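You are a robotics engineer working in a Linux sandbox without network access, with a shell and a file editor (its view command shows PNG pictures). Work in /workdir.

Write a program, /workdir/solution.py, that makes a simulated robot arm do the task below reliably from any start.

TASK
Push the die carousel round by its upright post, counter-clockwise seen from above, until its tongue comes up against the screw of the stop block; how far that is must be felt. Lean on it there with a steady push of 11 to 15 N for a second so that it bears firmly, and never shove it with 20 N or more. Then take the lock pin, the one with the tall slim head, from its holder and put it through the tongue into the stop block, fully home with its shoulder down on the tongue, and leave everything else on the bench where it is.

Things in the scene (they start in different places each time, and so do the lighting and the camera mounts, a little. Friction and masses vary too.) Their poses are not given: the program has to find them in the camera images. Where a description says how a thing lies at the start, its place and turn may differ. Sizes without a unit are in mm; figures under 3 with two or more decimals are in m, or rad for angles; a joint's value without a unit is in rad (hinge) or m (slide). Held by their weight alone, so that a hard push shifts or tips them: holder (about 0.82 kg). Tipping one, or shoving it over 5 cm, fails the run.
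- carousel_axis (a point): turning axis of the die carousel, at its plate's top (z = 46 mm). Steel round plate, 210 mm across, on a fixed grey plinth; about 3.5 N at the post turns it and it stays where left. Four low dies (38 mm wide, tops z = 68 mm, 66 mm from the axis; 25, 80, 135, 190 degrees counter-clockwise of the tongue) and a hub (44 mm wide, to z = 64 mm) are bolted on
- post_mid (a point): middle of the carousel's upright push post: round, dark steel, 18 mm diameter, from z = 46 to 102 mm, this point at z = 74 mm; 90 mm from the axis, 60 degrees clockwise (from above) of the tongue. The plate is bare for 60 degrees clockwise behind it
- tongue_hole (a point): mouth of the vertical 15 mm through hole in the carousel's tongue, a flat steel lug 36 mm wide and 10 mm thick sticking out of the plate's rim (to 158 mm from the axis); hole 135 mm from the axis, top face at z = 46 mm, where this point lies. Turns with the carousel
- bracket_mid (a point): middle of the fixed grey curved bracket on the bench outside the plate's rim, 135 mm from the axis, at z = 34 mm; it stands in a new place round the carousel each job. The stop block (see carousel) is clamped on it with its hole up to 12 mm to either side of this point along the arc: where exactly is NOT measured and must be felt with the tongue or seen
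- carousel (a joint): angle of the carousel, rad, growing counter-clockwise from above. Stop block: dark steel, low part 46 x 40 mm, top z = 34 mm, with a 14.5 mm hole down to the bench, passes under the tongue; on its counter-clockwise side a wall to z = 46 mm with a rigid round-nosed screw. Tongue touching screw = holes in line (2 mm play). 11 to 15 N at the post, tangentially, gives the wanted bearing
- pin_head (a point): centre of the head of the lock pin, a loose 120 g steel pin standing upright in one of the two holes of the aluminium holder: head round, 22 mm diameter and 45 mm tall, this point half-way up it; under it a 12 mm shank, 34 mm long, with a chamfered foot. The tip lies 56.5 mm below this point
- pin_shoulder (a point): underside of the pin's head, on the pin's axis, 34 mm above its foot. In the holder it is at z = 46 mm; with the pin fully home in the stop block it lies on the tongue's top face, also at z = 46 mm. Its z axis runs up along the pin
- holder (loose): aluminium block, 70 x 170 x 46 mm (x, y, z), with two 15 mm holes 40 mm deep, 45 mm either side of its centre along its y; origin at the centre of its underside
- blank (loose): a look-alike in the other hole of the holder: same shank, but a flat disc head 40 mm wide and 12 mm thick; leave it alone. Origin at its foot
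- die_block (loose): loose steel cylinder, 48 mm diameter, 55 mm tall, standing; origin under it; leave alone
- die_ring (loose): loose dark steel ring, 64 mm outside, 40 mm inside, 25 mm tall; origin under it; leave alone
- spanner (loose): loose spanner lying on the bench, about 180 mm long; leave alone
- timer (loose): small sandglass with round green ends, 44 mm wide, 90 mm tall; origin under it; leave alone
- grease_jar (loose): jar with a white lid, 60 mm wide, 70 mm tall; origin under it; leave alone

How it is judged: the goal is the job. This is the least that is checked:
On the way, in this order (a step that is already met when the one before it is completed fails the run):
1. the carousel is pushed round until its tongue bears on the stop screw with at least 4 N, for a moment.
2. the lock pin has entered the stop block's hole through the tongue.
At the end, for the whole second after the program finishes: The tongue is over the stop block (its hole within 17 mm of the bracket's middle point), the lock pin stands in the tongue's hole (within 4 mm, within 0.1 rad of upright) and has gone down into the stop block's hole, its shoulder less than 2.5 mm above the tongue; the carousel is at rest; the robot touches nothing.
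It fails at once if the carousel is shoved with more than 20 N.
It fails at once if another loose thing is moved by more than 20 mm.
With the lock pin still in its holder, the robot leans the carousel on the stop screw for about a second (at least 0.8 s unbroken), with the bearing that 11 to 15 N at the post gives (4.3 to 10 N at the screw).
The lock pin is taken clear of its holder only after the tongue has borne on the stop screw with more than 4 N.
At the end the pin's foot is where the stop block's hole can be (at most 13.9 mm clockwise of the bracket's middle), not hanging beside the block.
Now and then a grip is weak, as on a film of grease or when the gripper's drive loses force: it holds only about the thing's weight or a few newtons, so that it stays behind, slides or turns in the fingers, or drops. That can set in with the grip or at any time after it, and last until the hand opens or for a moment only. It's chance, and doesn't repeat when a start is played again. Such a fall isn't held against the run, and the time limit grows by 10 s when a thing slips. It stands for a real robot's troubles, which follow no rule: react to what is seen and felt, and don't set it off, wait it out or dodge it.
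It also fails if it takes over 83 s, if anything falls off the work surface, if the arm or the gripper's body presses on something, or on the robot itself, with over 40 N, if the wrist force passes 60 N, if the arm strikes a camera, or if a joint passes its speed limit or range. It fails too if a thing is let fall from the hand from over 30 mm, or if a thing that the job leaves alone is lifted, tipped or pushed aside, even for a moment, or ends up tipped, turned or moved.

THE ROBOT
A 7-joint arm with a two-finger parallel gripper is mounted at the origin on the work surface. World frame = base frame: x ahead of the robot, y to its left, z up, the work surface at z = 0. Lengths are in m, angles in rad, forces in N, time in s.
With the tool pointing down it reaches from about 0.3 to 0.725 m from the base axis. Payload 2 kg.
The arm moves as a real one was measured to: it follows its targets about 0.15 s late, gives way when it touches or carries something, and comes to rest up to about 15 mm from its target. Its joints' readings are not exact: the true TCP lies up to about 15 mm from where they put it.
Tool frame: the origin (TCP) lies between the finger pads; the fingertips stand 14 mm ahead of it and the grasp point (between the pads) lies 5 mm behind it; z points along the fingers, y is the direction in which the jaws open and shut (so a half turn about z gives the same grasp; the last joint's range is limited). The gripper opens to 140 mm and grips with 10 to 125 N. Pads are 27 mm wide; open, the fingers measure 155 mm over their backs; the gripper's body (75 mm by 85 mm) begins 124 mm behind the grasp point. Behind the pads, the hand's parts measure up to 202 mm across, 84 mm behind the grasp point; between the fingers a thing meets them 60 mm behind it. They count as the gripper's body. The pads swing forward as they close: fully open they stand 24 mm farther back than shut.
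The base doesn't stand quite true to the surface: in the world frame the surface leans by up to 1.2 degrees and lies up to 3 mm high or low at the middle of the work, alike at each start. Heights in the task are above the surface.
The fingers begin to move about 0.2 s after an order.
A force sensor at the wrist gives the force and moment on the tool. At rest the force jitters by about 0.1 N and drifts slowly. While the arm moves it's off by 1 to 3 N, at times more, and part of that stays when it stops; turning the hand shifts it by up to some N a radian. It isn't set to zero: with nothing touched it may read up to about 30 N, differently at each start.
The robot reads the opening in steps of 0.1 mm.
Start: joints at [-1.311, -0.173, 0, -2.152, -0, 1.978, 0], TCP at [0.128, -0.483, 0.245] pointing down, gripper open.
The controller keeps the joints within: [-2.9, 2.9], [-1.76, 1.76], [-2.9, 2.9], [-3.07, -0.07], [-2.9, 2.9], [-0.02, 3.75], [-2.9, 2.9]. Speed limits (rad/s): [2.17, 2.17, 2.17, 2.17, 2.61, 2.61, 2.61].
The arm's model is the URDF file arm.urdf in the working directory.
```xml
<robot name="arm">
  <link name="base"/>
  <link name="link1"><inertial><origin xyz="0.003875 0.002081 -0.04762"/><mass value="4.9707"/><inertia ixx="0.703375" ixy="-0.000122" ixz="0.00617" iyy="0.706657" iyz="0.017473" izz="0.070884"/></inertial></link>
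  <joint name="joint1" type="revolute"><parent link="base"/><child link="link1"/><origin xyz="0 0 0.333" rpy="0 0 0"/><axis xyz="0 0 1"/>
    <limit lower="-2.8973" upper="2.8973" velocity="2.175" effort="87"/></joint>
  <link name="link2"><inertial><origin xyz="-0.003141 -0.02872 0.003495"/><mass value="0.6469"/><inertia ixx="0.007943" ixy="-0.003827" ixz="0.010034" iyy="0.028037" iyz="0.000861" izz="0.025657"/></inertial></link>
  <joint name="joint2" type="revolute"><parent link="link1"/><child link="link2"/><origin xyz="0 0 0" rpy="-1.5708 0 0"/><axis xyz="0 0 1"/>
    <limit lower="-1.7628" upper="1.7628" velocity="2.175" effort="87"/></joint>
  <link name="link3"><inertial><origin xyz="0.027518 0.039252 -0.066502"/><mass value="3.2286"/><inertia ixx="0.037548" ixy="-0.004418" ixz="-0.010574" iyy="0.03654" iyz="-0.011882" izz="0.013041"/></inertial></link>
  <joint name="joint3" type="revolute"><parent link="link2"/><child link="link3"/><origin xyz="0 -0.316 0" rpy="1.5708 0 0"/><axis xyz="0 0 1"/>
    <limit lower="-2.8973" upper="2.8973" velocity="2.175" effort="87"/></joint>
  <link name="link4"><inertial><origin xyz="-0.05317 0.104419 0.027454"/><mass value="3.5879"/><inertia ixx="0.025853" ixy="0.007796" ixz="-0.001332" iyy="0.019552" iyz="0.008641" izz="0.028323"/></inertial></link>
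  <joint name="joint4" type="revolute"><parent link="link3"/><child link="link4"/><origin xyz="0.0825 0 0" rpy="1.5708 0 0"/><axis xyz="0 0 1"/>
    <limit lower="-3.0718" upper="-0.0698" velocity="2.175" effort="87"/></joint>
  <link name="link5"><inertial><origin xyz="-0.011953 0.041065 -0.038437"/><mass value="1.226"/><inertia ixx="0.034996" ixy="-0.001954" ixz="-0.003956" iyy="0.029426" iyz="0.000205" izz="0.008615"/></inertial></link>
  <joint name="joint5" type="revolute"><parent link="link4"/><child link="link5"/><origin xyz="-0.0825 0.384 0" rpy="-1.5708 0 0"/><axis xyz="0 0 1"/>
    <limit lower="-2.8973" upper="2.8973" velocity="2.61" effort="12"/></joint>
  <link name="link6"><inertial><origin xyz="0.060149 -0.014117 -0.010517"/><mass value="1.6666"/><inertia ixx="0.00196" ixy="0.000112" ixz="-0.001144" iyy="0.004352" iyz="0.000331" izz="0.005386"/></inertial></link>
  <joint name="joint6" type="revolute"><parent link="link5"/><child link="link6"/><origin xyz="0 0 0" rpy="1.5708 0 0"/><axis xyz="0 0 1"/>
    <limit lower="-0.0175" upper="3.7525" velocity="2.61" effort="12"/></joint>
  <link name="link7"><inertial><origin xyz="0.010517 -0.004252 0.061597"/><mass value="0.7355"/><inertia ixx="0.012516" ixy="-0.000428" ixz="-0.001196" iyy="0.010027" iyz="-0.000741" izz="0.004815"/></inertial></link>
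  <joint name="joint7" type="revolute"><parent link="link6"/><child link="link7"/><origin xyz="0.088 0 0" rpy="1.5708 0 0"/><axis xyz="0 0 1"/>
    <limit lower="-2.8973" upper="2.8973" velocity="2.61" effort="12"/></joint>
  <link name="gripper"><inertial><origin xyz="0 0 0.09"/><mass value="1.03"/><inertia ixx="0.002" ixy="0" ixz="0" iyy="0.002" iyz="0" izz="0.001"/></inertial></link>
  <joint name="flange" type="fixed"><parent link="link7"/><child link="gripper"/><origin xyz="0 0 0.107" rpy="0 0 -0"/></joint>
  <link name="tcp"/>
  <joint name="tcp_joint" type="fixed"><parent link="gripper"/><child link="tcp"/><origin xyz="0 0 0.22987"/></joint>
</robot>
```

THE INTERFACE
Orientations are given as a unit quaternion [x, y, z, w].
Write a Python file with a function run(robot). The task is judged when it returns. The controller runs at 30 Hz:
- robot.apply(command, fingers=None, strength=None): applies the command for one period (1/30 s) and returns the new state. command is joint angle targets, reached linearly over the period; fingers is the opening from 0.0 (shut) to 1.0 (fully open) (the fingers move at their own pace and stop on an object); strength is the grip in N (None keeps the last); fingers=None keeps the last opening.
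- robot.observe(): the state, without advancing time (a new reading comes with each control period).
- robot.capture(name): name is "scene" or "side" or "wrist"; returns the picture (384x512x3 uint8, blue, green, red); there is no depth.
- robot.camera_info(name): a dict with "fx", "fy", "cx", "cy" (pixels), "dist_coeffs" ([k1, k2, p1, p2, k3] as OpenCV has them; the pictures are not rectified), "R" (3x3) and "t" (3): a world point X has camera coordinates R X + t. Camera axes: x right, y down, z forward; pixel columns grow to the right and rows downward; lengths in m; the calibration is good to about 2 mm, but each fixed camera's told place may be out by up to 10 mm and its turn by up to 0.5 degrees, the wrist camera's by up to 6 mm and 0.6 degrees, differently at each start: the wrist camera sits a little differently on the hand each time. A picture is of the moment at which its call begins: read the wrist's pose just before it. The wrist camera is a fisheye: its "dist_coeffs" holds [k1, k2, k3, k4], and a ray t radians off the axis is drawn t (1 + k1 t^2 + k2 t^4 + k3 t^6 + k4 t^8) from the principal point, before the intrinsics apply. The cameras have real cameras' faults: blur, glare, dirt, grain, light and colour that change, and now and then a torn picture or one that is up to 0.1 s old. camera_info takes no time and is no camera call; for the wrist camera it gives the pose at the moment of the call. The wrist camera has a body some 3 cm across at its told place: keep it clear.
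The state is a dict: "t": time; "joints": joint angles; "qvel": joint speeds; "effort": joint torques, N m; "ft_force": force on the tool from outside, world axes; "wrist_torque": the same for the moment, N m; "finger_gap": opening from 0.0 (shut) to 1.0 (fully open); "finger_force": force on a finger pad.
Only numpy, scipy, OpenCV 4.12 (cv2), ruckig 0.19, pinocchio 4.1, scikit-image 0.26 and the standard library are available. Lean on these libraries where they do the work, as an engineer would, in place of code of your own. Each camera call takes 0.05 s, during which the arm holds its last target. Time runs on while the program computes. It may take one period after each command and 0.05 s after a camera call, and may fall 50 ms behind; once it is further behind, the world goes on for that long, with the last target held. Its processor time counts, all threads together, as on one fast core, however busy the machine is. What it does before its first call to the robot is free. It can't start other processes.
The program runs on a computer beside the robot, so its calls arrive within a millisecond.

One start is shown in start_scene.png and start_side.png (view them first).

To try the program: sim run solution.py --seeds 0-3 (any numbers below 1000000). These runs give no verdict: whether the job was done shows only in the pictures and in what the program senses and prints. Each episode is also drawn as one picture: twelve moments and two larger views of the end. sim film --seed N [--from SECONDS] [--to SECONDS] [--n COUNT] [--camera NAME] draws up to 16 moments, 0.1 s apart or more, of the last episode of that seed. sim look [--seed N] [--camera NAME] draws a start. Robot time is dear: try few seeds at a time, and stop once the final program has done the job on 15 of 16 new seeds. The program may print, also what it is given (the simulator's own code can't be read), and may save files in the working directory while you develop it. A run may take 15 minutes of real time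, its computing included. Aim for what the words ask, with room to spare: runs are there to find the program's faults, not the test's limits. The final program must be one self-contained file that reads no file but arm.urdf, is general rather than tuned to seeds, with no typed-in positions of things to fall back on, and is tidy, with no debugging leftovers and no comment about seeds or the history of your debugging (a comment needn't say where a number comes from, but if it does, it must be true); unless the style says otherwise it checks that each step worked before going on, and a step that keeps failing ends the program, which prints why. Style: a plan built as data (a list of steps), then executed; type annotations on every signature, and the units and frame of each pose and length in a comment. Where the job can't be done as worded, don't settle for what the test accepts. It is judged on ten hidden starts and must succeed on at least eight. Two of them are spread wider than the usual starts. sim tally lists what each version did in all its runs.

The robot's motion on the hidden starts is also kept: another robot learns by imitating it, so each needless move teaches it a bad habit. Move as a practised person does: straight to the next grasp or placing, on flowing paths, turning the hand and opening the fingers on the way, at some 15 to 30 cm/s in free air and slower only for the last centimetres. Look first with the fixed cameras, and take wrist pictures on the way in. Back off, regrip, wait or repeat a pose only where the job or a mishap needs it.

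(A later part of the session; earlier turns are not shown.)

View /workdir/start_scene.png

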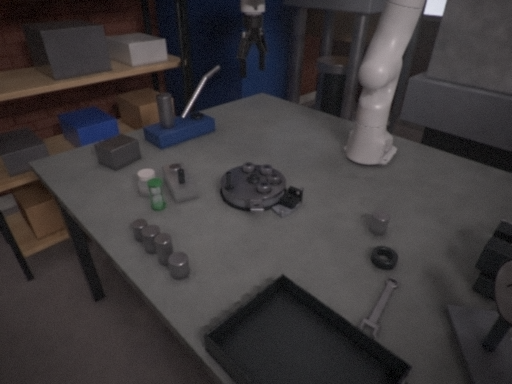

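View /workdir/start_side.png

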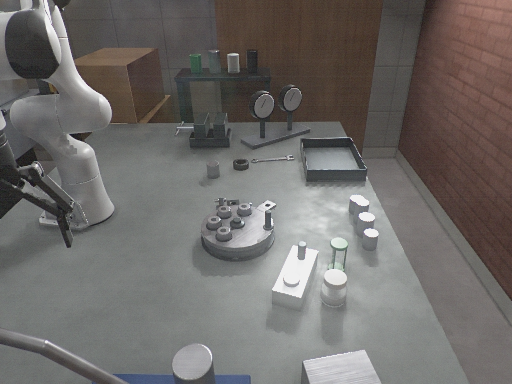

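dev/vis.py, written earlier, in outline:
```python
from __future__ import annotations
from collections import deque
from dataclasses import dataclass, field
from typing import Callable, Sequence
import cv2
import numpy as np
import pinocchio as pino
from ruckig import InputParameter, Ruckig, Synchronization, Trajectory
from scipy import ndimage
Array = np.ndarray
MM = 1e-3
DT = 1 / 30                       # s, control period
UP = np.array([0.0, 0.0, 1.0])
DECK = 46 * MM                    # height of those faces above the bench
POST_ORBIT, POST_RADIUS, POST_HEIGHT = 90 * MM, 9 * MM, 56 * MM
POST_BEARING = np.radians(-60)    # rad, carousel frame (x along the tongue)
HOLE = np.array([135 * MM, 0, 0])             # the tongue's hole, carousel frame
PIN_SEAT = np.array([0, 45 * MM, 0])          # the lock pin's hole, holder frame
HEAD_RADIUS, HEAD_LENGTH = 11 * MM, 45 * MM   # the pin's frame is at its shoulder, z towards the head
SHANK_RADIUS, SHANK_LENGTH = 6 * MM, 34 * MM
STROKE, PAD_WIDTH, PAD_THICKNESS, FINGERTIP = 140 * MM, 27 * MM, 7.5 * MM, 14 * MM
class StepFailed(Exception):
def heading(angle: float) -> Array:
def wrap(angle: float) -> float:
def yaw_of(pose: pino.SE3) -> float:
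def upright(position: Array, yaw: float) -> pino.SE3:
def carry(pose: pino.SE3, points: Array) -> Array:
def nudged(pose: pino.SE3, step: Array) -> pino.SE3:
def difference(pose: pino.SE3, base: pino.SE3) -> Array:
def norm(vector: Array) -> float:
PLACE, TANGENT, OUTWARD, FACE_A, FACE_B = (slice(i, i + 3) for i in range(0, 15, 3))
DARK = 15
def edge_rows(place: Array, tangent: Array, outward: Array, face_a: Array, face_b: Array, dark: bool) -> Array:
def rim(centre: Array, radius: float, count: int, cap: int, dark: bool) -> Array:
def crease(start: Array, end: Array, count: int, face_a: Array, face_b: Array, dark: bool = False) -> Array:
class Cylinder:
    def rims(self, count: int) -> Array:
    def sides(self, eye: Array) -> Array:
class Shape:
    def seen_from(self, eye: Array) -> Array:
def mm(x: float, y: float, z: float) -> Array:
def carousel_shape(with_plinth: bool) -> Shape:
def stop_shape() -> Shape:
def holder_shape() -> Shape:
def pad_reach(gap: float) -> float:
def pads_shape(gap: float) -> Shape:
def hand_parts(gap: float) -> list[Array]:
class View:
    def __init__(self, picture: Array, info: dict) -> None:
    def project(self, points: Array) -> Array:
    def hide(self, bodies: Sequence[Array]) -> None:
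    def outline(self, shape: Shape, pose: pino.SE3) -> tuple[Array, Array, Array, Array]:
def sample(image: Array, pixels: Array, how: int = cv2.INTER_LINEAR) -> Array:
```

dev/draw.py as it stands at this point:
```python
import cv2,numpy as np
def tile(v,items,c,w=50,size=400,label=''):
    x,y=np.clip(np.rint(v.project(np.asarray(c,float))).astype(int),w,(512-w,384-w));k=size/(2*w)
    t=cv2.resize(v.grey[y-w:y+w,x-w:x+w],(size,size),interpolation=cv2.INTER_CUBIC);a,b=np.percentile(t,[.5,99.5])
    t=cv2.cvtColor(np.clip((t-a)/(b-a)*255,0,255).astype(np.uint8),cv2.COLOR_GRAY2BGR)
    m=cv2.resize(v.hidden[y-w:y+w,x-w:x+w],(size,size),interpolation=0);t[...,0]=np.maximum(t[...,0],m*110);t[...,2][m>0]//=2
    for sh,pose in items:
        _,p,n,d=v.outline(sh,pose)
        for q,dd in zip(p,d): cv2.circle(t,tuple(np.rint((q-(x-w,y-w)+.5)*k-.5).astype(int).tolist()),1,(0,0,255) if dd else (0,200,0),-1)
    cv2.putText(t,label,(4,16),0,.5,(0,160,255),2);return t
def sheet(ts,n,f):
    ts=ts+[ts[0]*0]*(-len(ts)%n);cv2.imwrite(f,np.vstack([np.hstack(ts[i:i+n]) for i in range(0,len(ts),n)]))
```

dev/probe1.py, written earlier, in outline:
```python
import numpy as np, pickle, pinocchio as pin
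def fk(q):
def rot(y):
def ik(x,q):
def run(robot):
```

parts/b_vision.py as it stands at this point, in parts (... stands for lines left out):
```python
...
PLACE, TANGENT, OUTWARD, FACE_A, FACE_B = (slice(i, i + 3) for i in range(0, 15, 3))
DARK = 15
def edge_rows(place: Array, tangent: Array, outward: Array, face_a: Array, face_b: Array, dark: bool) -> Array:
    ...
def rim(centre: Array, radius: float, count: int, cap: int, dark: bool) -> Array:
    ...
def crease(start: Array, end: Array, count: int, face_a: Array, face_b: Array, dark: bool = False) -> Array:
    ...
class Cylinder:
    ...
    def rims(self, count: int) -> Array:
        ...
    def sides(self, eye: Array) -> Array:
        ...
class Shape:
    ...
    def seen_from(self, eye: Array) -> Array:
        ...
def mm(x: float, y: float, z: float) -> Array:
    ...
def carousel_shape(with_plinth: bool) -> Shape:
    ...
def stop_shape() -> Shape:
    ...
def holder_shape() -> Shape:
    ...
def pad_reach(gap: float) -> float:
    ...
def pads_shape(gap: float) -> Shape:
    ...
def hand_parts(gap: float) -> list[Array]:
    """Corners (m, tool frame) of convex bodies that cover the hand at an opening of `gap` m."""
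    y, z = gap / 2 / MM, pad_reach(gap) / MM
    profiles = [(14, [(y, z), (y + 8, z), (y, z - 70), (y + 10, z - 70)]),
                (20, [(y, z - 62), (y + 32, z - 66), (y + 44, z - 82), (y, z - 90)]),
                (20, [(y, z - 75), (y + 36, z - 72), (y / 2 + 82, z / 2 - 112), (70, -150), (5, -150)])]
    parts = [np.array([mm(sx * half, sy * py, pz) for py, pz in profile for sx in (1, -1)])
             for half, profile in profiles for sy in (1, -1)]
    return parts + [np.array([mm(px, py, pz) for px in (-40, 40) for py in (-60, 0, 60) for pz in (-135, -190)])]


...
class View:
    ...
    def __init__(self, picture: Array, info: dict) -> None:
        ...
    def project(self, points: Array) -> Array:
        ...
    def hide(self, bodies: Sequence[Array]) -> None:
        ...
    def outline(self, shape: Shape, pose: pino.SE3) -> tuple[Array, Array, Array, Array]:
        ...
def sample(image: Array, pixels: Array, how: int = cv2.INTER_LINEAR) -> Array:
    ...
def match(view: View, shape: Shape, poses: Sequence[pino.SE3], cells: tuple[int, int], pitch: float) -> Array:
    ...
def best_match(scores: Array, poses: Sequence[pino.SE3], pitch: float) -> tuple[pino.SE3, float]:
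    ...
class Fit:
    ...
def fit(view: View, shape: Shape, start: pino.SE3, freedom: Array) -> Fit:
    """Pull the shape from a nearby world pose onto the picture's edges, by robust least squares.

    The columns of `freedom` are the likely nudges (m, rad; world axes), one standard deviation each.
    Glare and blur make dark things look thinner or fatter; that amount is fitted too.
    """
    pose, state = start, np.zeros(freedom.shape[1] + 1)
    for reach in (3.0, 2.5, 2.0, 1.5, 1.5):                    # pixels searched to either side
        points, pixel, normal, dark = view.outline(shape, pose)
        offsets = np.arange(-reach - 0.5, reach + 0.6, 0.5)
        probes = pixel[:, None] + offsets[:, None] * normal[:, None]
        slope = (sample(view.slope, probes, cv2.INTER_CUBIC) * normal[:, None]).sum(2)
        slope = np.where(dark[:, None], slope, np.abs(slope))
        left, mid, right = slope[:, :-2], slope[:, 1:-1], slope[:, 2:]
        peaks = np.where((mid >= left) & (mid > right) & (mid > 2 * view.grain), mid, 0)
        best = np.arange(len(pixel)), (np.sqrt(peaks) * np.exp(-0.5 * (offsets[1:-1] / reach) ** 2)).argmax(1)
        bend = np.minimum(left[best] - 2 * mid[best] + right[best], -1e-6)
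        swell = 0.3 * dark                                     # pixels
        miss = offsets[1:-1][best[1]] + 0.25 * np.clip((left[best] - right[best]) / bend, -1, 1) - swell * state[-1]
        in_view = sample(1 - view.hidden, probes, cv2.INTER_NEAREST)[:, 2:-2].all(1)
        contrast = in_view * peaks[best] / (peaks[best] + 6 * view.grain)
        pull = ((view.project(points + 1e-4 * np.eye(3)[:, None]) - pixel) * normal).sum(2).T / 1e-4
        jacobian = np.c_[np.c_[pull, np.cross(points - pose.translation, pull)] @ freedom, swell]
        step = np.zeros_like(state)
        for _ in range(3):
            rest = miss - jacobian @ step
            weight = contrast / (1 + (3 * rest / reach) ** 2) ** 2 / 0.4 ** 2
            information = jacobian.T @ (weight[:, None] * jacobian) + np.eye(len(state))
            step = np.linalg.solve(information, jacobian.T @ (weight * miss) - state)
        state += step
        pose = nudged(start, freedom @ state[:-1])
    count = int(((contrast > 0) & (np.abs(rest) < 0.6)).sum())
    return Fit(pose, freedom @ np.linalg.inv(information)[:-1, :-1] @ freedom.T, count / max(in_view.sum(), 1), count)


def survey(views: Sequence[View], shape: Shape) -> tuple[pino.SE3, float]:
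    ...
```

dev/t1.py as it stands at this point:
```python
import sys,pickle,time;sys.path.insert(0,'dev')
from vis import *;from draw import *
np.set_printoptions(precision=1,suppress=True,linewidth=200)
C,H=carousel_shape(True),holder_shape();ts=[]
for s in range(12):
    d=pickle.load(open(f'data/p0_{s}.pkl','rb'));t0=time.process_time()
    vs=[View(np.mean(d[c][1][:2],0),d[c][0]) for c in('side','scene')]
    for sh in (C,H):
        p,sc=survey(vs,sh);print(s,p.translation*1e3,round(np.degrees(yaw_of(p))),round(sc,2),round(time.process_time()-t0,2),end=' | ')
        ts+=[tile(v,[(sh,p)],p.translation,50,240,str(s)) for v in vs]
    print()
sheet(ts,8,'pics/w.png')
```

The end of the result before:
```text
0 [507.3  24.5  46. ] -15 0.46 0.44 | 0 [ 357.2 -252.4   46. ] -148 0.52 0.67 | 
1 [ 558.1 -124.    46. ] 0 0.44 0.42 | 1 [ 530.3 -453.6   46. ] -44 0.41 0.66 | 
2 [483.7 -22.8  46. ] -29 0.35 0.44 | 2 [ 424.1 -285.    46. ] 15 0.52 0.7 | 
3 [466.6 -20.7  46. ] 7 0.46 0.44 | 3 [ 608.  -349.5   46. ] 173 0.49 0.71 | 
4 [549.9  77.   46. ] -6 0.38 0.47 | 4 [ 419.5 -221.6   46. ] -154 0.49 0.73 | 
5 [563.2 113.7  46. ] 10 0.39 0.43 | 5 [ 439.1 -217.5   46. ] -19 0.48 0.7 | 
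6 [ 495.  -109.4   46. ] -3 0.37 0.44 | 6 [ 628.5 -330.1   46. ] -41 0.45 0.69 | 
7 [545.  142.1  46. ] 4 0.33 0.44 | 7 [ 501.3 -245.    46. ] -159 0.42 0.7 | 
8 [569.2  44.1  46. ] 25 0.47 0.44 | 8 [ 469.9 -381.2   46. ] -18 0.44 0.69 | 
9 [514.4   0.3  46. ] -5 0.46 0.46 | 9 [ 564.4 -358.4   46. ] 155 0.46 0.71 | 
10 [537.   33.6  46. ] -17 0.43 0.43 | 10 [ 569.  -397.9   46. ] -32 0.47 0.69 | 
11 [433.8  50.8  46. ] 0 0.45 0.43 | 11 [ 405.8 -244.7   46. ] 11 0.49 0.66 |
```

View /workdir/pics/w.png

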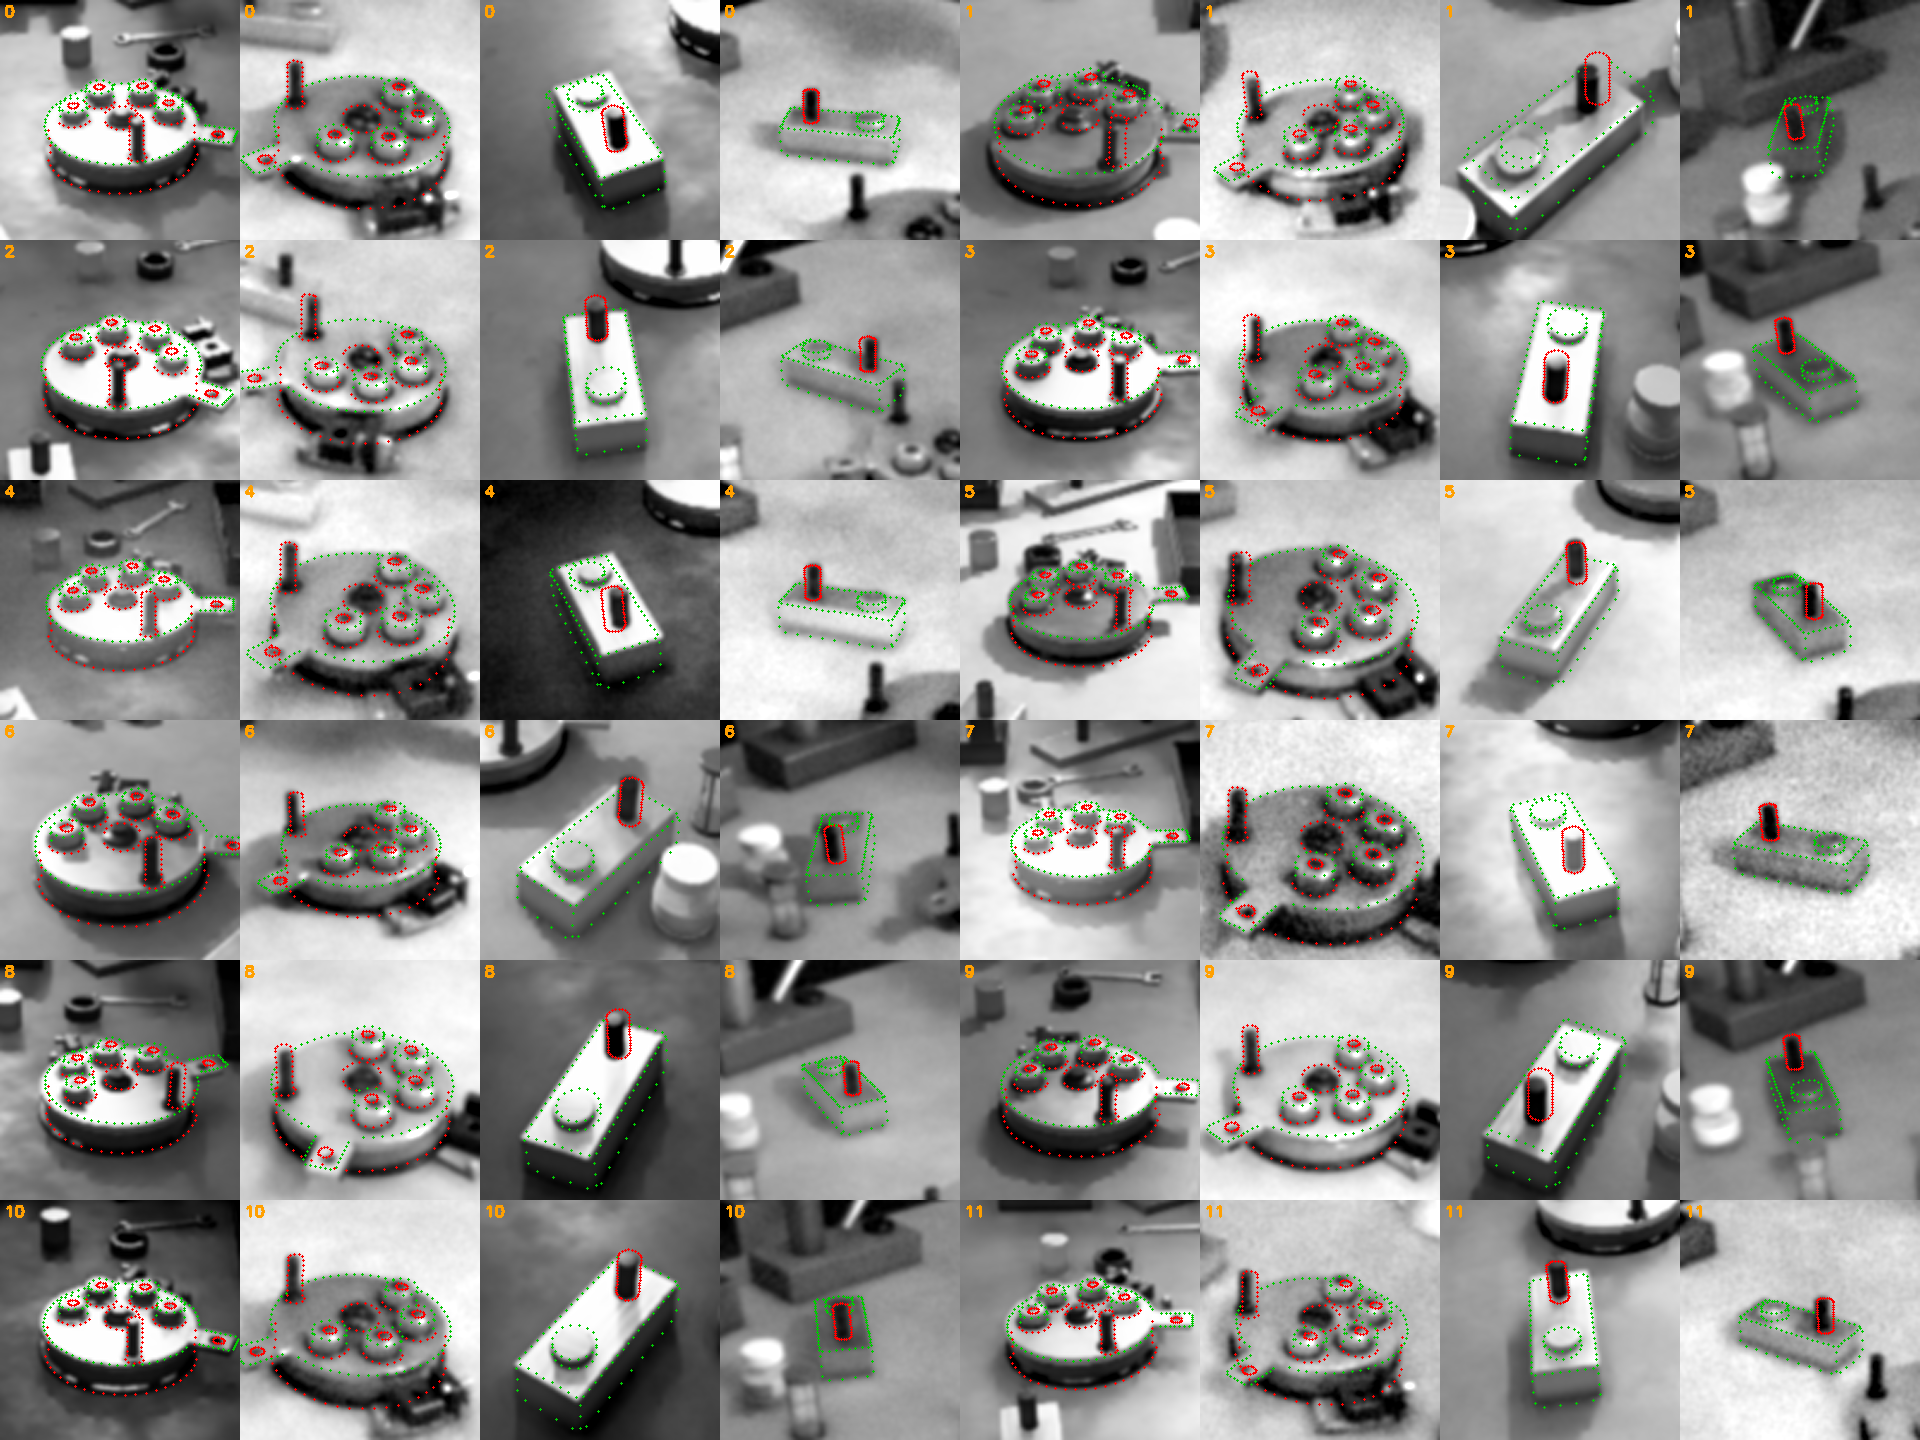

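```bash
cd /workdir; cat > dev/t2.py <<'E'
import sys,pickle,time;sys.path.insert(0,'dev')
from vis import *;from draw import *;from probe1 import fk
np.set_printoptions(precision=1,suppress=True,linewidth=200)
C,H=carousel_shape(True),holder_shape();C2=carousel_shape(False);ts=[];tp=[]
for s in range(3):
    d=pickle.load(open(f'data/p1_{s}.pkl','rb'))
    vs=[View(np.mean(d[c][1][:2],0),d[c][0]) for c in('side','scene')]
    pc,ph=survey(vs,C)[0],survey(vs,H)[0];print(s,pc.translation*1e3,ph.translation*1e3)
    for i,(st,ci,im) in enumerate([(d['log'][0][2],d['wrist'][0],d['wrist'][1][0])]+d['pics']):
        t0=time.process_time()
        v=View(im,ci);T=fk(st['joints']);g=st['finger_gap']*STROKE;P=pads_shape(g)
        p=best_match(match(v,P,[T],(6,6),.0015),[T],.0015)[0]
        f=fit(v,P,p,np.diag([.003,.003,.003,0,0,.005]));off=T.actInv(f.pose.translation)
        print(i,'gap %3.0f'%(g*1e3),off*1e3,'%.2f'%f.support,'%.0fms'%((time.process_time()-t0)*1e3),end=' | ')
        if i in(0,4,6,10): tp.append(tile(v,[(P,f.pose)],T.translation,56 if i==0 else 28,320))
        v.pose=T*f.pose.inverse()*v.pose
        v.hide([carry(T,b) for b in hand_parts(g)]);it=[]
        for sh,p0 in((C2,pc),(H,ph)):
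            t0=time.process_time()
            ps=[nudged(p0,np.r_[0,0,0,0,0,a]) for a in(-.07,0,.07)]
            p,sc=best_match(match(v,sh,ps,(12,12),.003),ps,.003)
            f=fit(v,sh,p,np.diag([.005,.005,.006,.015,.015,.05]));it.append((sh,f.pose))
            print(difference(f.pose,p0)*[1e3,1e3,1e3,57,57,57],'%.2f %.2f %d'%(sc,f.support,f.count),'%.0fms'%((time.process_time()-t0)*1e3),end=' | ')
        print()
        if i in(4,6,7,10): ts.append(tile(v,it,(pc if i in(6,7) else ph).translation,70,480))
sheet(ts,4,'pics/w.png');sheet(tp,4,'pics/w2.png')
E
OMP_NUM_THREADS=1 python3 dev/t2.py
```

View /workdir/pics/w.png

View /workdir/pics/w2.png

```text
0 [507.3  24.6  46. ] [ 357.2 -252.4   46. ]
0 gap 140 [ 5.3 -1.5 -1. ] 1.00 10ms | [-13.5  -9.3  -4.2   0.6   1.9  -1. ] 0.41 0.55 111 17ms | [-8.1 -1.  -5.5  0.2 -0.   3.9] 0.42 0.48 65 13ms | 
1 gap  56 [ 4.8 -1.7 -2.1] 1.00 7ms | [-13.2  -6.8  -6.5   0.4   2.   -0.5] 0.40 0.63 127 17ms | [-10.2  -1.9  -3.4   0.    0.3   4.8] 0.42 0.45 61 11ms | 
2 gap  56 [ 5.2 -1.6 -2.6] 0.95 6ms | [-6.6 -3.9 -6.6  0.3  0.3  0. ] 0.53 0.54 113 18ms | [-2.8 -1.9 11.5 -0.3 -0.7 -3.4] 0.45 0.53 52 9ms | 
3 gap  56 [ 5.2 -1.8 -1.4] 0.95 7ms | [-3.5 -6.8 -3.2  0.2 -0.2  0.8] 0.49 0.48 99 17ms | [ 4.1 -1.9 13.8 -1.9  0.6 -3.1] 0.51 0.67 93 12ms | 
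4 gap   0 [ 7.1  0.8 -1. ] 0.39 7ms | [-2.5 -4.3  0.4  0.3  0.7  1.2] 0.47 0.48 101 17ms | [ 5.9 -0.6 11.9 -0.7  0.4 -3.7] 0.48 0.51 71 13ms | 
5 gap   0 [ 7.5  4.5 -1. ] 0.50 6ms | [ 5.3 -0.1  0.3 -0.2  0.1  0.7] 0.60 0.57 111 13ms | [ 5.8 -2.8 -3.4 -0.3  0.4 -3.9] 0.16 0.24 18 13ms | 
6 gap   0 [-8.3  1.1  0.4] 0.66 6ms | [  9.7 -16.1   3.5  -0.4   0.4   0.5] 0.47 0.63 107 18ms | [32.3  6.3  0.2  0.  -0.  -3.7] 0.05 0.41 9 13ms | 
7 gap   0 [ 7.4  5.  -0.9] 0.50 6ms | [ 1.5 -0.2  3.5 -0.5 -0.2  0.3] 0.51 0.58 106 17ms | [ 6.4  2.1  9.6 -1.  -0.3 -4.3] 0.48 0.67 95 13ms | 
8 gap   0 [ 6.3  4.6 -0.6] 0.45 6ms | [ 2.8 -0.3  3.7 -0.6 -0.3  0.3] 0.53 0.60 109 18ms | [  4.2 -11.4   0.3  -0.7  -0.7  -6. ] 0.47 0.56 80 12ms | 
9 gap   0 [ 6.8  4.8 -0.6] 0.50 6ms | [ 2.2 -0.3  3.8 -0.4 -0.   0.3] 0.52 0.57 103 18ms | [  3.8 -10.2   0.8  -0.5  -0.5  -6.2] 0.47 0.57 81 13ms | 
10 gap  22 [ 5.2 -1.3 -0.3] 0.95 6ms | [-4.8 -8.6 -0.  -0.6 -0.3 -0.6] 0.34 0.58 73 18ms | [ 1.3 -3.5 10.4 -1.4 -0.4 -3.1] 0.49 0.59 58 9ms | 
1 [ 558.1 -124.    46. ] [ 530.3 -453.6   46. ]
0 gap 140 [ 3.8  4.2 -0.2] 1.00 10ms | [-27.  -10.5   2.5   0.3  -0.3   0.5] 0.34 0.44 89 19ms | [-23.  -11.2   0.9   0.2  -0.1   4.2] 0.50 0.73 91 12ms | 
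1 gap  56 [4.1 4.1 0.4] 1.00 7ms | [-25.8  -8.7   2.9   0.2  -0.3   0. ] 0.38 0.48 98 18ms | [-20.5 -10.1   0.7   0.1  -0.2   4.2] 0.48 0.74 90 12ms | 
2 gap  56 [4.1 4.2 0.5] 1.00 7ms | [-15.3  -4.7  -3.9  -0.3  -0.4   0.1] 0.59 0.56 118 18ms | [-3.8 34.9  2.2  0.  -0.  -4.4] 0.04 0.23 7 12ms | 
3 gap  56 [4.3 4.2 0.3] 1.00 7ms | [-15.   -6.4  -1.5  -1.4  -0.7   0.2] 0.65 0.71 149 18ms | [-23.9  26.9   0.1   0.   -0.   -4. ] 0.05 0.20 3 12ms | 
4 gap   0 [ 4.9  3.  -1.6] 0.58 6ms | [-15.9  -5.9  -2.7  -1.3  -0.5   0.2] 0.67 0.73 153 17ms | [-12.  36.   0.   0.   0.   4.] 0.00 0.00 0 12ms | 
5 gap   0 [ 5.5  3.2 -0.6] 0.55 6ms | [-13.   -6.6   0.8  -0.3   0.1   0.2] 0.53 0.87 137 18ms | [-36. -36.   0.   0.  -0.  -4.] 0.00 0.00 0 13ms | 
6 gap   0 [-7.9  1.5  0.2] 0.42 6ms | [ -6.2 -19.4  -0.   -0.    0.1   0.7] 0.13 1.00 30 18ms | [-36. -36.   0.   0.  -0.  -4.] 0.00 0.00 0 13ms | 
7 gap   0 [ 5.8  3.2 -0.2] 0.39 6ms | [-9.2 -8.8  6.2 -0.2 -0.1  0.5] 0.55 0.72 144 19ms | [ -5.8 -31.3   1.4  -0.2  -0.3   2.4] 0.43 0.56 79 13ms | 
8 gap   0 [ 5.5  3.1 -0.6] 0.39 7ms | [-8.6 -9.1  5.7 -0.3 -0.1  0.5] 0.56 0.72 146 18ms | [ -5.4 -33.    0.2   0.2  -0.6   1.9] 0.41 0.54 77 13ms | 
9 gap   0 [ 5.8  3.1 -0.2] 0.39 6ms | [-9.  -8.8  6.2 -0.1  0.1  0.6] 0.54 0.74 149 19ms | [ -4.8 -32.2   0.4   0.2  -0.4   1.6] 0.41 0.46 66 13ms | 
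10 gap  22 [4.7 4.4 1.1] 0.82 7ms | [-14.4  -5.   -2.2  -0.3  -0.2  -0.3] 0.16 0.87 34 18ms | [-11.1 -13.1   6.3  -1.   -0.3   4.6] 0.23 0.67 45 13ms | 
2 [483.7 -22.8  46. ] [ 424.1 -285.1   46. ]
0 gap 140 [ 5.7 -1.2  1.7] 0.95 10ms | [-15.3 -12.5  -1.9  -0.3   0.5  -0.7] 0.54 0.71 146 16ms | [-19.7 -15.9   2.5   0.3   0.9  -0.8] 0.61 0.81 110 12ms | 
1 gap  56 [ 5.5 -1.4  0.9] 1.00 6ms | [-14.4 -13.4  -3.   -0.    0.9  -0.8] 0.57 0.73 152 16ms | [-18.5 -16.5   1.4   0.    0.6  -1.2] 0.62 0.74 100 12ms | 
2 gap  56 [ 5.6 -1.3  0.7] 0.95 6ms | [-10.9 -14.8  -2.7   0.2   0.4   0. ] 0.75 0.76 162 16ms | [-13.5 -18.    0.4  -0.1   0.1  -1.2] 0.65 0.70 93 13ms | 
3 gap  56 [ 5.4 -1.6  0.5] 1.00 7ms | [-10.2 -16.2  -3.    0.5   0.2  -0.3] 0.78 0.84 179 15ms | [-14.3 -19.3  -4.1   0.5   0.3  -1.3] 0.61 0.66 86 12ms | 
4 gap   0 [ 6.2 -4.2 -1.4] 0.50 6ms | [-11.9 -16.1  -5.1   0.6  -0.   -0.3] 0.77 0.80 170 16ms | [-16.3 -19.7  -4.4   0.2   0.5  -1.4] 0.59 0.76 93 12ms | 
5 gap   0 [ 7.5 -4.  -0.6] 0.45 6ms | [-10.4 -15.6  -1.7  -0.6  -0.1  -0.8] 0.62 0.85 174 16ms | [-15.7 -20.6   1.1   0.1  -0.2  -3.4] 0.22 0.69 35 13ms | 
6 gap   0 [ 7.5 -3.1 -1.4] 0.45 6ms | [ -8.3 -15.9  -1.5  -0.4  -0.1  -0.5] 0.49 0.87 124 17ms | [-26.9  38.4  -4.4  -0.1  -0.   -5.5] 0.06 0.36 16 14ms | 
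7 gap   0 [ 9.9 -3.3 -0.2] 0.37 6ms | [ -9.1 -20.1   0.7  -0.1   0.4  -0.6] 0.62 0.81 165 18ms | [-11.6 -23.9   4.2  -0.9  -0.8  -0.3] 0.42 0.59 85 14ms | 
8 gap   0 [ 9.5 -3.2 -0.2] 0.45 7ms | [ -8.7 -20.    0.6  -0.2   0.4  -0.6] 0.63 0.78 162 19ms | [-11.4 -22.9   5.   -1.   -0.4  -0.7] 0.41 0.59 85 15ms | 
9 gap   0 [10.  -3.3 -0.2] 0.37 7ms | [ -9.2 -20.1   0.6  -0.1   0.3  -0.6] 0.63 0.81 165 18ms | [-11.5 -22.7   5.3  -0.9  -0.4  -0.5] 0.41 0.60 86 14ms | 
10 gap  22 [ 7.1 -1.1  2. ] 0.82 7ms | [-12.4 -16.5   1.9  -0.1   1.1  -0.2] 0.48 0.71 96 18ms | [-13.3 -19.2   3.7  -0.5  -0.1  -0.9] 0.63 0.73 101 13ms |
```

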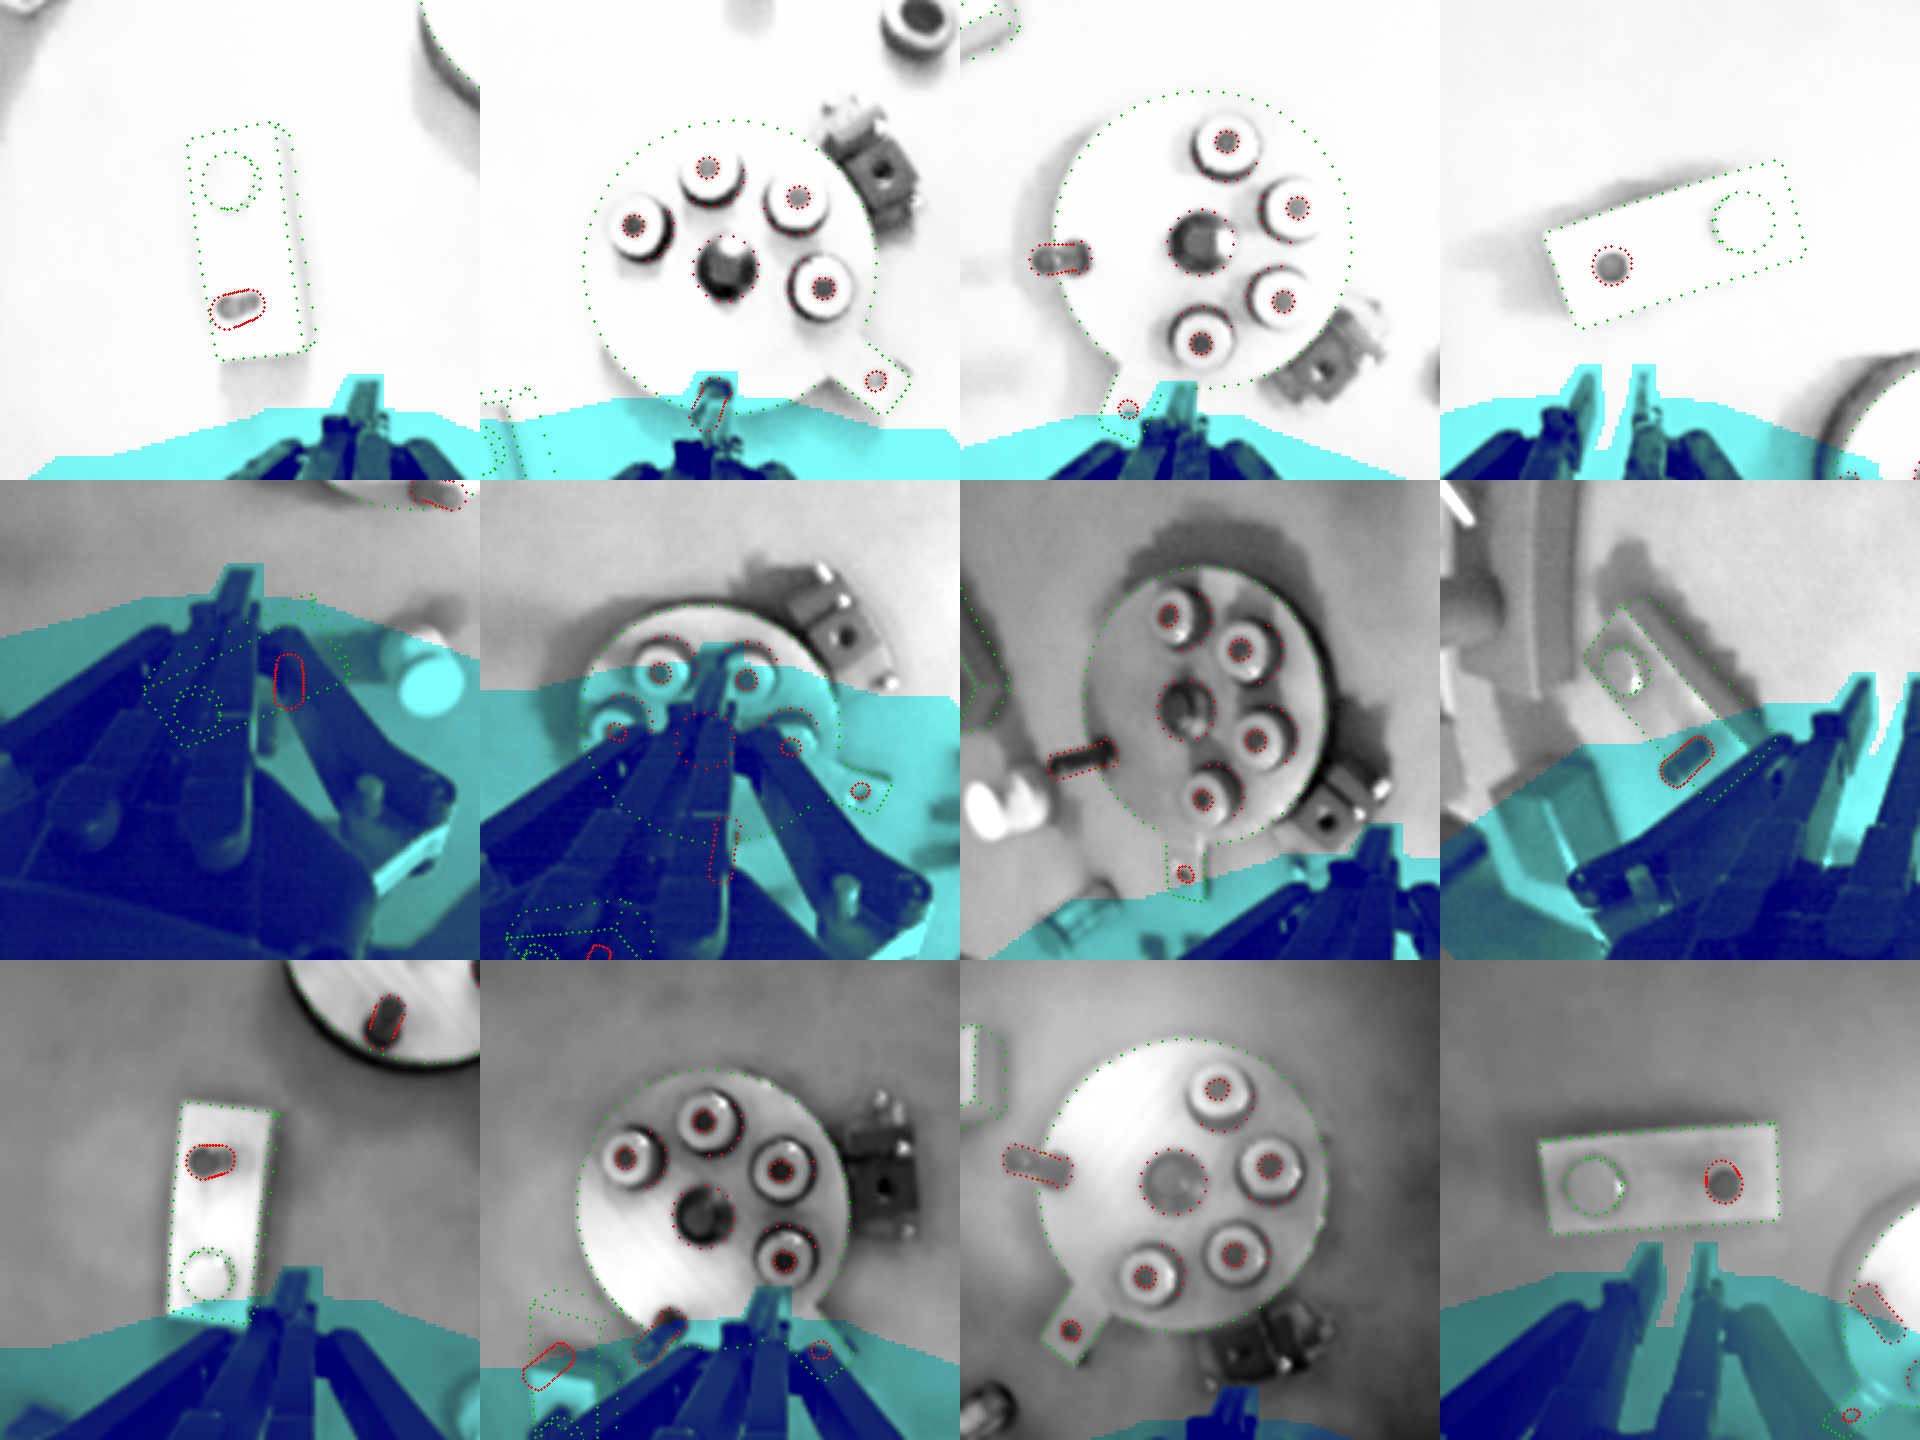

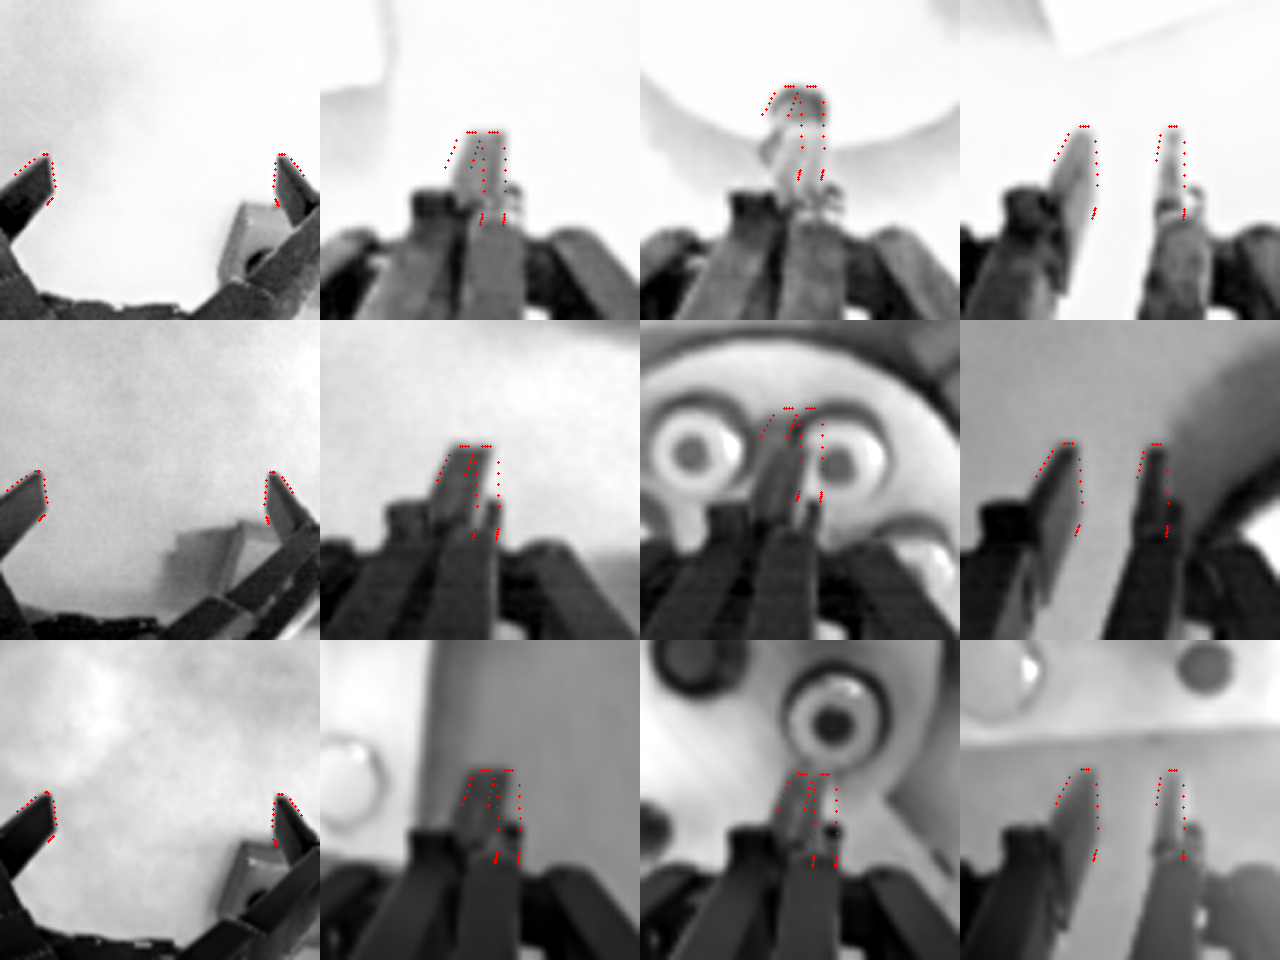

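```bash
cd /workdir; python3 - <<'E'
p='parts/b_vision.py';s=open(p).read()
a=s.index("    profiles = [(14");b=s.index("    parts = [np")
s=s[:a]+"""    profiles = [(12, [(y, z), (y + 6, z), (y, z - 70), (y + 8, z - 70)]),
                (17, [(y + 2, z - 62), (y + 18, z - 62), (y + 18, z - 80), (y + 2, z - 80)]),
                (13, [(y + 4, z - 75), (y + 30, z - 66), (y / 2 + 82, z / 2 - 114), (70, -150), (20, -150)])]
"""+s[b:]
s=s.replace("np.linalg.inv(information)[:-1, :-1] @ freedom.T, count","np.linalg.inv(information)[:-1, :-1] @ freedom.T, count")
open(p,'w').write(s)
E
cat parts/a_head.py parts/b_vision.py | sed 's/^    count = int(((contrast/    fit.swell=state[-1]*.3;fit.rms=np.sqrt((weight*rest**2).sum()\/(weight.sum()+1e-9));fit.res=(carry(pose.inverse(),points),rest,contrast)\n&/' > dev/vis.py
cat > dev/t3.py <<'E'
import sys,pickle,time;sys.path.insert(0,'dev')
import vis
from vis import *;from draw import *;from probe1 import fk
np.set_printoptions(precision=2,suppress=True,linewidth=200)
for th,w in((7.5,27),(6,27),(5,27),(6,22),(5,22),(5.5,24)):
  vis.PAD_THICKNESS=th*MM;vis.PAD_WIDTH=w*MM;R=[];tp=[]
  for s in range(12):
    d=pickle.load(open(f'data/p0_{s}.pkl','rb'));st=d['s']
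    v=View(d['wrist'][1][0],d['wrist'][0]);T=fk(st['joints']);g=st['finger_gap']*STROKE;P=pads_shape(g)
    p=best_match(match(v,P,[T],(8,8),.0015),[T],.0015)[0]
    f=fit(v,P,p,np.diag([.003,.003,.003,0,0,.006]));R.append(np.r_[T.actInv(f.pose.translation)*1e3,difference(f.pose,T)[5]*57,f.support,fit.swell,fit.rms])
    tp.append(tile(v,[(P,f.pose)],f.pose.act(mm(0,70*(-1)**s,-20)),16,320))
  print(th,w,np.mean(R,0),np.std(R,0))
print(np.array(R))
for s,i in((0,9),(2,9),(2,3),(2,2),(0,2),(1,9)):
    d=pickle.load(open(f'data/p1_{s}.pkl','rb'));st,ci,im=d['pics'][i];v=View(im,ci)
    ph=survey([View(np.mean(d[c][1][:2],0),d[c][0]) for c in('side','scene')],holder_shape())[0]
    tp.append(tile(v,[],ph.act(PIN_SEAT+.02*UP),20,320))
sheet(tp,6,'pics/w2.png')
E
python3 dev/t3.py
```

View /workdir/pics/w2.png

```text
7.5 27 [ 2.84 -0.03  0.64  0.19  0.99 -0.62  0.14] [2.53 2.23 2.43 0.2  0.02 0.09 0.03]
6 27 [ 2.41 -0.36 -1.32  0.16  0.95 -0.38  0.17] [2.6  2.14 2.24 0.19 0.06 0.08 0.03]
5 27 [ 2.02 -0.39 -1.68  0.09  0.88 -0.32  0.19] [2.54 2.09 1.96 0.1  0.05 0.13 0.03]
6 22 [ 1.16 -0.36 -2.88  0.19  0.96  0.29  0.17] [2.49 2.26 1.99 0.22 0.06 0.1  0.02]
5 22 [ 0.86 -0.52 -4.31  0.21  0.97  0.49  0.14] [2.46 2.25 2.04 0.23 0.06 0.09 0.02]
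5.5 24 [ 1.52 -0.39 -3.01  0.22  1.    0.12  0.11] [2.47 2.22 2.24 0.21 0.01 0.09 0.03]
[[ 4.01 -1.86 -4.61  0.51  1.   -0.15  0.12]
 [ 2.27  3.7  -3.75  0.21  1.    0.17  0.14]
 [ 4.24 -1.65 -2.05 -0.07  0.97  0.16  0.09]
 [ 0.13 -0.38 -5.79  0.24  1.    0.15  0.11]
 [-0.76 -0.62  1.02  0.44  1.    0.13  0.11]
 [-4.24 -1.82 -0.8  -0.16  1.    0.16  0.07]
 [ 0.96 -2.3  -6.78  0.19  1.    0.12  0.16]
 [ 1.46  1.   -3.72  0.49  0.97  0.04  0.14]
 [ 2.03  1.34 -3.93  0.14  1.    0.11  0.12]
 [-0.27 -2.93 -4.23  0.14  1.    0.23  0.08]
 [ 3.73  3.6  -0.59  0.48  1.    0.15  0.12]
 [ 4.64 -2.77 -0.94  0.04  1.    0.2   0.08]]
```

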